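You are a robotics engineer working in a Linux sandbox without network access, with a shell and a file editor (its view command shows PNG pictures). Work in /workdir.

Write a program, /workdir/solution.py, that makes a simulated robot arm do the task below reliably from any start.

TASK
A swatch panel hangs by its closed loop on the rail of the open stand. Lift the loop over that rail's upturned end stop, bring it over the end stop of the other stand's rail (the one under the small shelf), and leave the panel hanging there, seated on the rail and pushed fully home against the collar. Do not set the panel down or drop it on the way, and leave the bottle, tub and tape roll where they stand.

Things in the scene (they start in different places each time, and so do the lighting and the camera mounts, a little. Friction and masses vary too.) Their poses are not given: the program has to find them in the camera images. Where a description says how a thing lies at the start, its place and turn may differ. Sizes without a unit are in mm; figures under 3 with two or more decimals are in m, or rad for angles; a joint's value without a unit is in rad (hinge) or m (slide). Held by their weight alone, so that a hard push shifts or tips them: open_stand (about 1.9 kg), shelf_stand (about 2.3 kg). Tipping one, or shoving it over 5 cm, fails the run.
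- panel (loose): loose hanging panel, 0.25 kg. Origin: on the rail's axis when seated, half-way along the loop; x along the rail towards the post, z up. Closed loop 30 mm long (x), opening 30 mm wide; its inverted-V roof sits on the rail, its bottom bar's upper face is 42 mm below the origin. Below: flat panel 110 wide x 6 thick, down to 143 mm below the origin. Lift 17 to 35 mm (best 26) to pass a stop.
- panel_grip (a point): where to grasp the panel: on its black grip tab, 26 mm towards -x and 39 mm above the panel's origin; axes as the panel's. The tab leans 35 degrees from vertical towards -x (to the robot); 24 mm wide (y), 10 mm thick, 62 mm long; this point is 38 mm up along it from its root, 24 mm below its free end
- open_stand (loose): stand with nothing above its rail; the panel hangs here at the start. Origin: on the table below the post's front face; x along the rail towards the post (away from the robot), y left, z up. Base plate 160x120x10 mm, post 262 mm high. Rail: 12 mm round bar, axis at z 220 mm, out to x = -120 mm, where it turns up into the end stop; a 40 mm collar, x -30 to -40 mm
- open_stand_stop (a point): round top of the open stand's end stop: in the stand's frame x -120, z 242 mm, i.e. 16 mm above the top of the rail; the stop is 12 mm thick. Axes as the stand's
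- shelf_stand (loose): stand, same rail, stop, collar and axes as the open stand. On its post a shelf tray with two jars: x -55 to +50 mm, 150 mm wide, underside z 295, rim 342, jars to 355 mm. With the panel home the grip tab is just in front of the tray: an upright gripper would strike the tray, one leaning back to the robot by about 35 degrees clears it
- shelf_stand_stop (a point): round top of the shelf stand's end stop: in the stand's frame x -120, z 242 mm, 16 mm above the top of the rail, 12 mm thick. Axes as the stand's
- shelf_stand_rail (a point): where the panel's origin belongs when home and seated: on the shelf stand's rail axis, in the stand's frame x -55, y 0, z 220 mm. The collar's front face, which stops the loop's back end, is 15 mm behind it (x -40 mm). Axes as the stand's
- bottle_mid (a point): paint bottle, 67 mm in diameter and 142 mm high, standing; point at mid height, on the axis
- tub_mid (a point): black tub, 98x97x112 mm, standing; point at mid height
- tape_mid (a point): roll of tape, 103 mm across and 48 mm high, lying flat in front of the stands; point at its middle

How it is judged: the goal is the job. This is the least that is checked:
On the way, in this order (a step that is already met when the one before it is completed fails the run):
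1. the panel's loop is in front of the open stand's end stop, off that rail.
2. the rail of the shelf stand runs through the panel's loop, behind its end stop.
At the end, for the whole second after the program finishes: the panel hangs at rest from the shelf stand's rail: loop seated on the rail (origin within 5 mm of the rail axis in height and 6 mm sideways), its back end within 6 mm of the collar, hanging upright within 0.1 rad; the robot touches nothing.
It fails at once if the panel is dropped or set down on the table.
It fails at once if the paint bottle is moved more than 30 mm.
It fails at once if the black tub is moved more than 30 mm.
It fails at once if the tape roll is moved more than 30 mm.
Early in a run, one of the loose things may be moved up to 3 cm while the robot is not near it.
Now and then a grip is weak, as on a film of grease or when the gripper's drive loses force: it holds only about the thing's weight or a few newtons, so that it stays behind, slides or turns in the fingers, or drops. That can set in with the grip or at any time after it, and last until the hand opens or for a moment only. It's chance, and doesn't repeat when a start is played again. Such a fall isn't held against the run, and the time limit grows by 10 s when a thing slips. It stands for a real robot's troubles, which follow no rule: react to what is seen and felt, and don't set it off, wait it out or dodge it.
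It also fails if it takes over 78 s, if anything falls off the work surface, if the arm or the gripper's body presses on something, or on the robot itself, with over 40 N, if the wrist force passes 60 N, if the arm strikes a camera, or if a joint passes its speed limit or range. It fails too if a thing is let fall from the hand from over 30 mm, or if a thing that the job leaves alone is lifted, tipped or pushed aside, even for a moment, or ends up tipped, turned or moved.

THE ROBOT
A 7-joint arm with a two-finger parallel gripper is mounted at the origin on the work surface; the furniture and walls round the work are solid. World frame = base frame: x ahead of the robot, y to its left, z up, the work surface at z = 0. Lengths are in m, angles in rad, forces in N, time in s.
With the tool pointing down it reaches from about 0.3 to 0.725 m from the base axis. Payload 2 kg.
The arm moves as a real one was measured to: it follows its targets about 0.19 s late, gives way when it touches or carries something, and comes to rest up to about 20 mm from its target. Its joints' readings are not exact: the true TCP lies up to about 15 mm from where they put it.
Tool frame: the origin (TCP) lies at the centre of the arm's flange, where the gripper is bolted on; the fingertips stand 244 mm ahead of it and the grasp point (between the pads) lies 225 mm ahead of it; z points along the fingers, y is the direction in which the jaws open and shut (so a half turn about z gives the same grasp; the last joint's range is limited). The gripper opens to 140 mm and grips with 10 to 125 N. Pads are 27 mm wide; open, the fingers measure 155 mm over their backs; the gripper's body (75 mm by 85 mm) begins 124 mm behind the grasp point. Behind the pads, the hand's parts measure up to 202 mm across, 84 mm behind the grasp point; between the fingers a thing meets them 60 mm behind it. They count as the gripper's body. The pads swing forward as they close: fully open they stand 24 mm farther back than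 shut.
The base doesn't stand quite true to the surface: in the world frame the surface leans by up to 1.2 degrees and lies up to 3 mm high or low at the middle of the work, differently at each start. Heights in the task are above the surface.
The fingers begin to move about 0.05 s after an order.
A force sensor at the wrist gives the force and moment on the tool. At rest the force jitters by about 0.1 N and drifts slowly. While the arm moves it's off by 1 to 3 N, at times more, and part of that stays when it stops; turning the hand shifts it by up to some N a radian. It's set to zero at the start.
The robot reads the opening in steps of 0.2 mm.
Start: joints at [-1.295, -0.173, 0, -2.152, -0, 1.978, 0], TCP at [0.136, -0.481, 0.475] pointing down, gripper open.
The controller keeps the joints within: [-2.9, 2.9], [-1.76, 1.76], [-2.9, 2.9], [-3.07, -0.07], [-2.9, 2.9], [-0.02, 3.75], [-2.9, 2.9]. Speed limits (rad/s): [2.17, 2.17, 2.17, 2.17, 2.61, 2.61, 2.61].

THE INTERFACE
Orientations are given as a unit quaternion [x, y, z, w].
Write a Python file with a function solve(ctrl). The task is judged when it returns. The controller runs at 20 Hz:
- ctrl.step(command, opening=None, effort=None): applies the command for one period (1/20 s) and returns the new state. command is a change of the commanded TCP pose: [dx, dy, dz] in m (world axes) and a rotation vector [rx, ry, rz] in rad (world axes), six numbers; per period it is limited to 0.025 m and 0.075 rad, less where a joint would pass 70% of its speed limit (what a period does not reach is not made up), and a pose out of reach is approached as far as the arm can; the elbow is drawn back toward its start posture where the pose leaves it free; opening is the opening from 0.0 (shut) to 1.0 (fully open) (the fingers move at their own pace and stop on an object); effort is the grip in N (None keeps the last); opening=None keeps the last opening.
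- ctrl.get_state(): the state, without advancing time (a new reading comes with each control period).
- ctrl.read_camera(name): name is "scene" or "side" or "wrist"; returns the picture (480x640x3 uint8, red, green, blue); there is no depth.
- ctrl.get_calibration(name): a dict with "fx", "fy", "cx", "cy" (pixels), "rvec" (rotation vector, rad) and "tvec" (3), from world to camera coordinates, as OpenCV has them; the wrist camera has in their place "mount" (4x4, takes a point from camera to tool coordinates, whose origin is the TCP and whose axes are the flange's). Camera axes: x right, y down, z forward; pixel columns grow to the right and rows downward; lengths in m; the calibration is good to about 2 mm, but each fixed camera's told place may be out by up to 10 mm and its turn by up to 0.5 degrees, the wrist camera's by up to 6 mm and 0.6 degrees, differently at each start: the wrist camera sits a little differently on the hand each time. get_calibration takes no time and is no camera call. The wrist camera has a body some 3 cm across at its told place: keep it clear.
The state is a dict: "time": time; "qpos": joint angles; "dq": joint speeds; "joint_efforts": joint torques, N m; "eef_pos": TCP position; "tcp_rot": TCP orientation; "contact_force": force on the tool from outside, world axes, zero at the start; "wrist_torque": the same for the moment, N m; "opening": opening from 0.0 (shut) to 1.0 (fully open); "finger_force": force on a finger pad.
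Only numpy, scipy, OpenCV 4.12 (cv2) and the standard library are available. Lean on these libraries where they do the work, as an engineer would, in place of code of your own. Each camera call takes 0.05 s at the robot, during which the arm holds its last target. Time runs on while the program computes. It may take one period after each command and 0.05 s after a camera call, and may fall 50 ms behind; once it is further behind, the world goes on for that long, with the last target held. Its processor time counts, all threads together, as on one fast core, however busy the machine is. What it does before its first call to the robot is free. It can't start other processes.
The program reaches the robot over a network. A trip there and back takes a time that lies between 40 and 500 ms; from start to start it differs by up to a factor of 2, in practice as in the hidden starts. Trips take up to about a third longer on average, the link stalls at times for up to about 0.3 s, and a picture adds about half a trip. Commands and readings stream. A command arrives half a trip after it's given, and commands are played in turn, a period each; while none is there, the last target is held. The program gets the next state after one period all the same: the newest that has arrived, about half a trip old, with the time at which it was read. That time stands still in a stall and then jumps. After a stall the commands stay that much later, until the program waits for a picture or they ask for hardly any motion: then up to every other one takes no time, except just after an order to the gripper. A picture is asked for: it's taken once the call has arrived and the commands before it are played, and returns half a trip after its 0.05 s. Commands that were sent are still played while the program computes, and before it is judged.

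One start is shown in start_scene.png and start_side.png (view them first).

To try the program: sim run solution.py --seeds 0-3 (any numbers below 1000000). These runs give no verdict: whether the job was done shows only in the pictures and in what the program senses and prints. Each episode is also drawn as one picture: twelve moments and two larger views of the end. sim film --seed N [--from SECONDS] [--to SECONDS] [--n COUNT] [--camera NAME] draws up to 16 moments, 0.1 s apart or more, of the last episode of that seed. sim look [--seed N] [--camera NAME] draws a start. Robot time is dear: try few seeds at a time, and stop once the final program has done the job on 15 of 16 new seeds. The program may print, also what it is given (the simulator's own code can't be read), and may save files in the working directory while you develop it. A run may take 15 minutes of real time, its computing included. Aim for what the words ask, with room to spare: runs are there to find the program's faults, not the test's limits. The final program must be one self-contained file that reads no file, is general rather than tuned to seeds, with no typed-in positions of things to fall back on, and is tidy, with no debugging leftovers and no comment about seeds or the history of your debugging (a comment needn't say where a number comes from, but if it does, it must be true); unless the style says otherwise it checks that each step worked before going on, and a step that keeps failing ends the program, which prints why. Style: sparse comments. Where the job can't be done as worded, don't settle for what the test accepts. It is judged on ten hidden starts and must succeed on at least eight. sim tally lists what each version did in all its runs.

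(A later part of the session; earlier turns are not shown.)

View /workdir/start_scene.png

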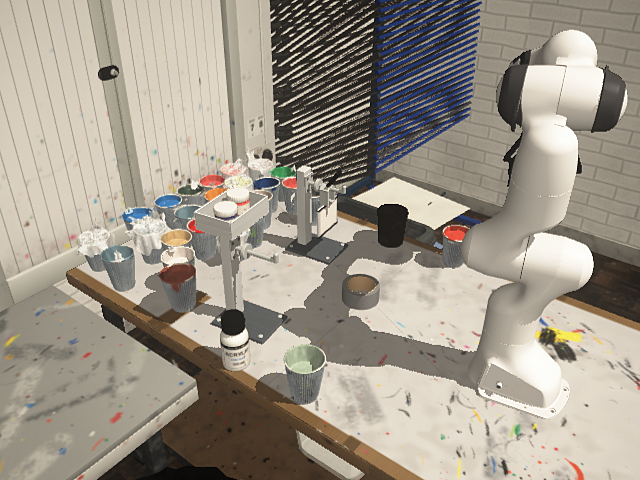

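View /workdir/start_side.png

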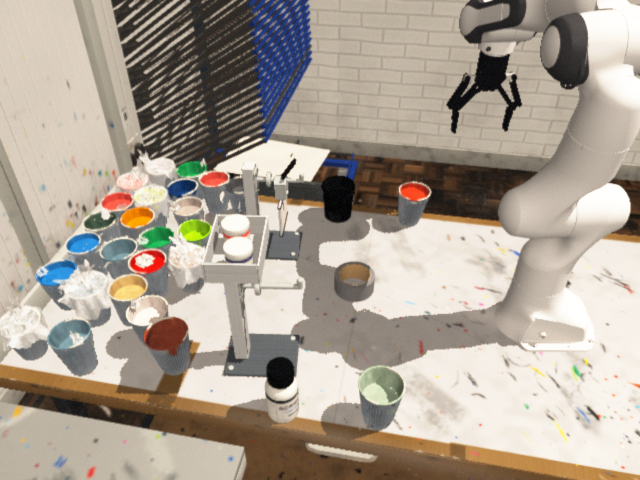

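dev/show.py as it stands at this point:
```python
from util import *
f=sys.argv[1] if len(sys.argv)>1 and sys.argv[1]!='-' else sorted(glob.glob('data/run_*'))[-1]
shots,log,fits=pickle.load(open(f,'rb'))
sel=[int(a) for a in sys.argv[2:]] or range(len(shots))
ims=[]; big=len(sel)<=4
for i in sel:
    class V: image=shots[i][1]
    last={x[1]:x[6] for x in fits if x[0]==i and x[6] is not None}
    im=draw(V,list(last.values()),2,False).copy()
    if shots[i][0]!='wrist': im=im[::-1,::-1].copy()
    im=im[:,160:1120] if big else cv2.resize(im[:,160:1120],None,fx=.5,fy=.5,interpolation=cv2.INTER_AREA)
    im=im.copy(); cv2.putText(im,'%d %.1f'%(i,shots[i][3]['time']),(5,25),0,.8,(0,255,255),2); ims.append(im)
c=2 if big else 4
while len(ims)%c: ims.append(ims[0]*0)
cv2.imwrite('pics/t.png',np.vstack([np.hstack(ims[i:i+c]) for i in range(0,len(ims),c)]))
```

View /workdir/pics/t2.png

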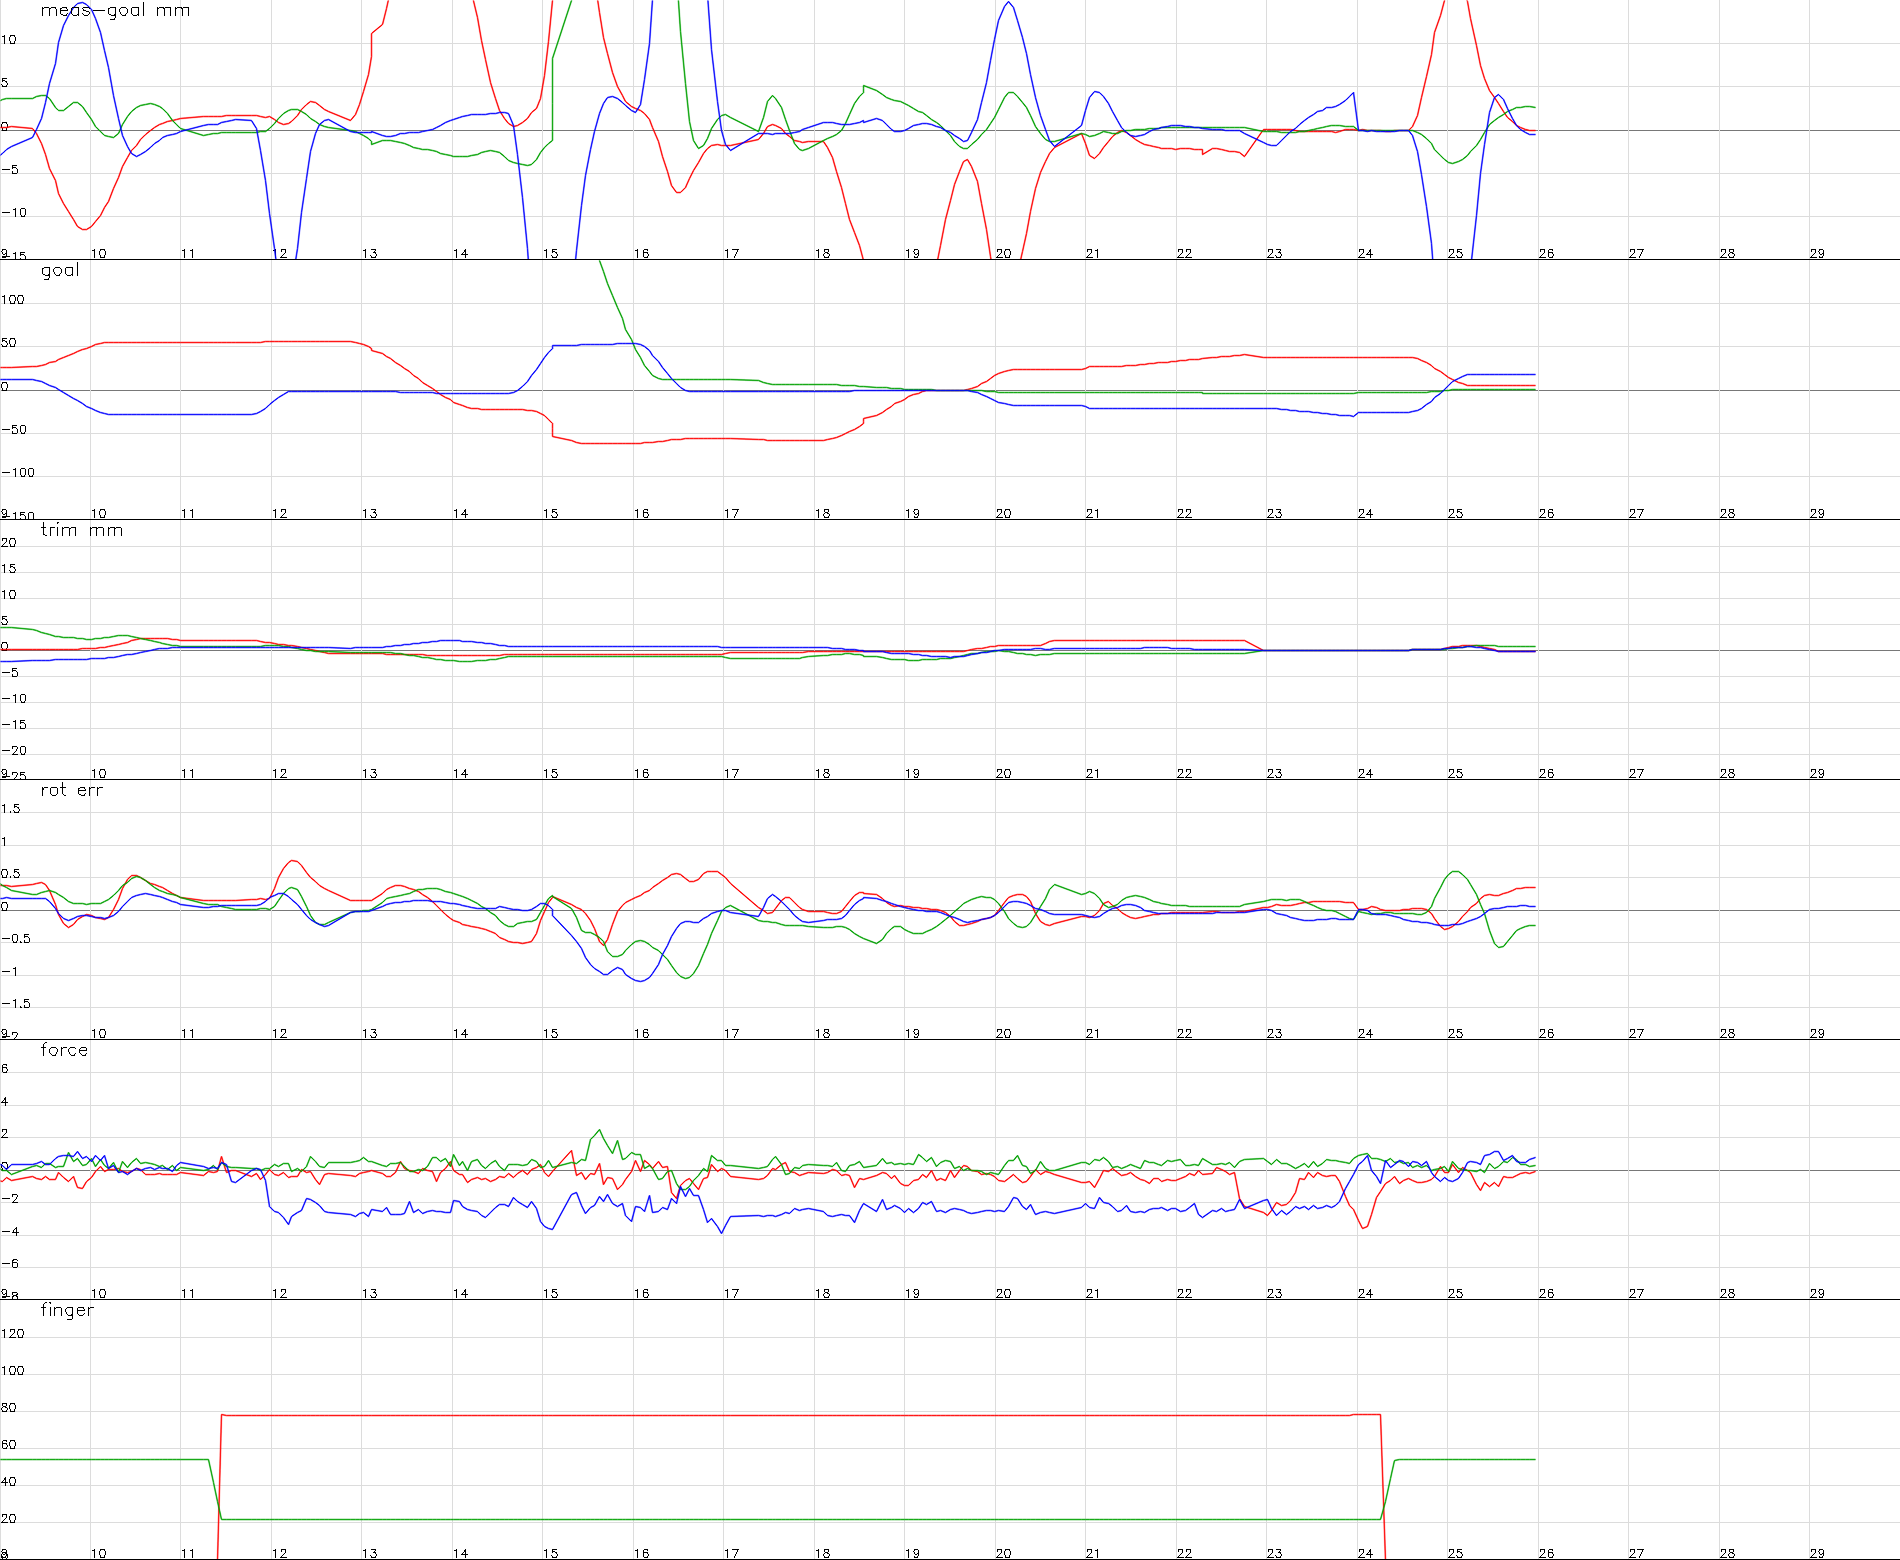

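```bash
cd /workdir; python3 dev/show.py data/run_218387602.pkl 7 9 10 6; cp pics/t.png pics/t2.png; python3 dev/show.py data/run_218384135.pkl 0 1 6 7
```

View /workdir/pics/t2.png

View /workdir/pics/t.png

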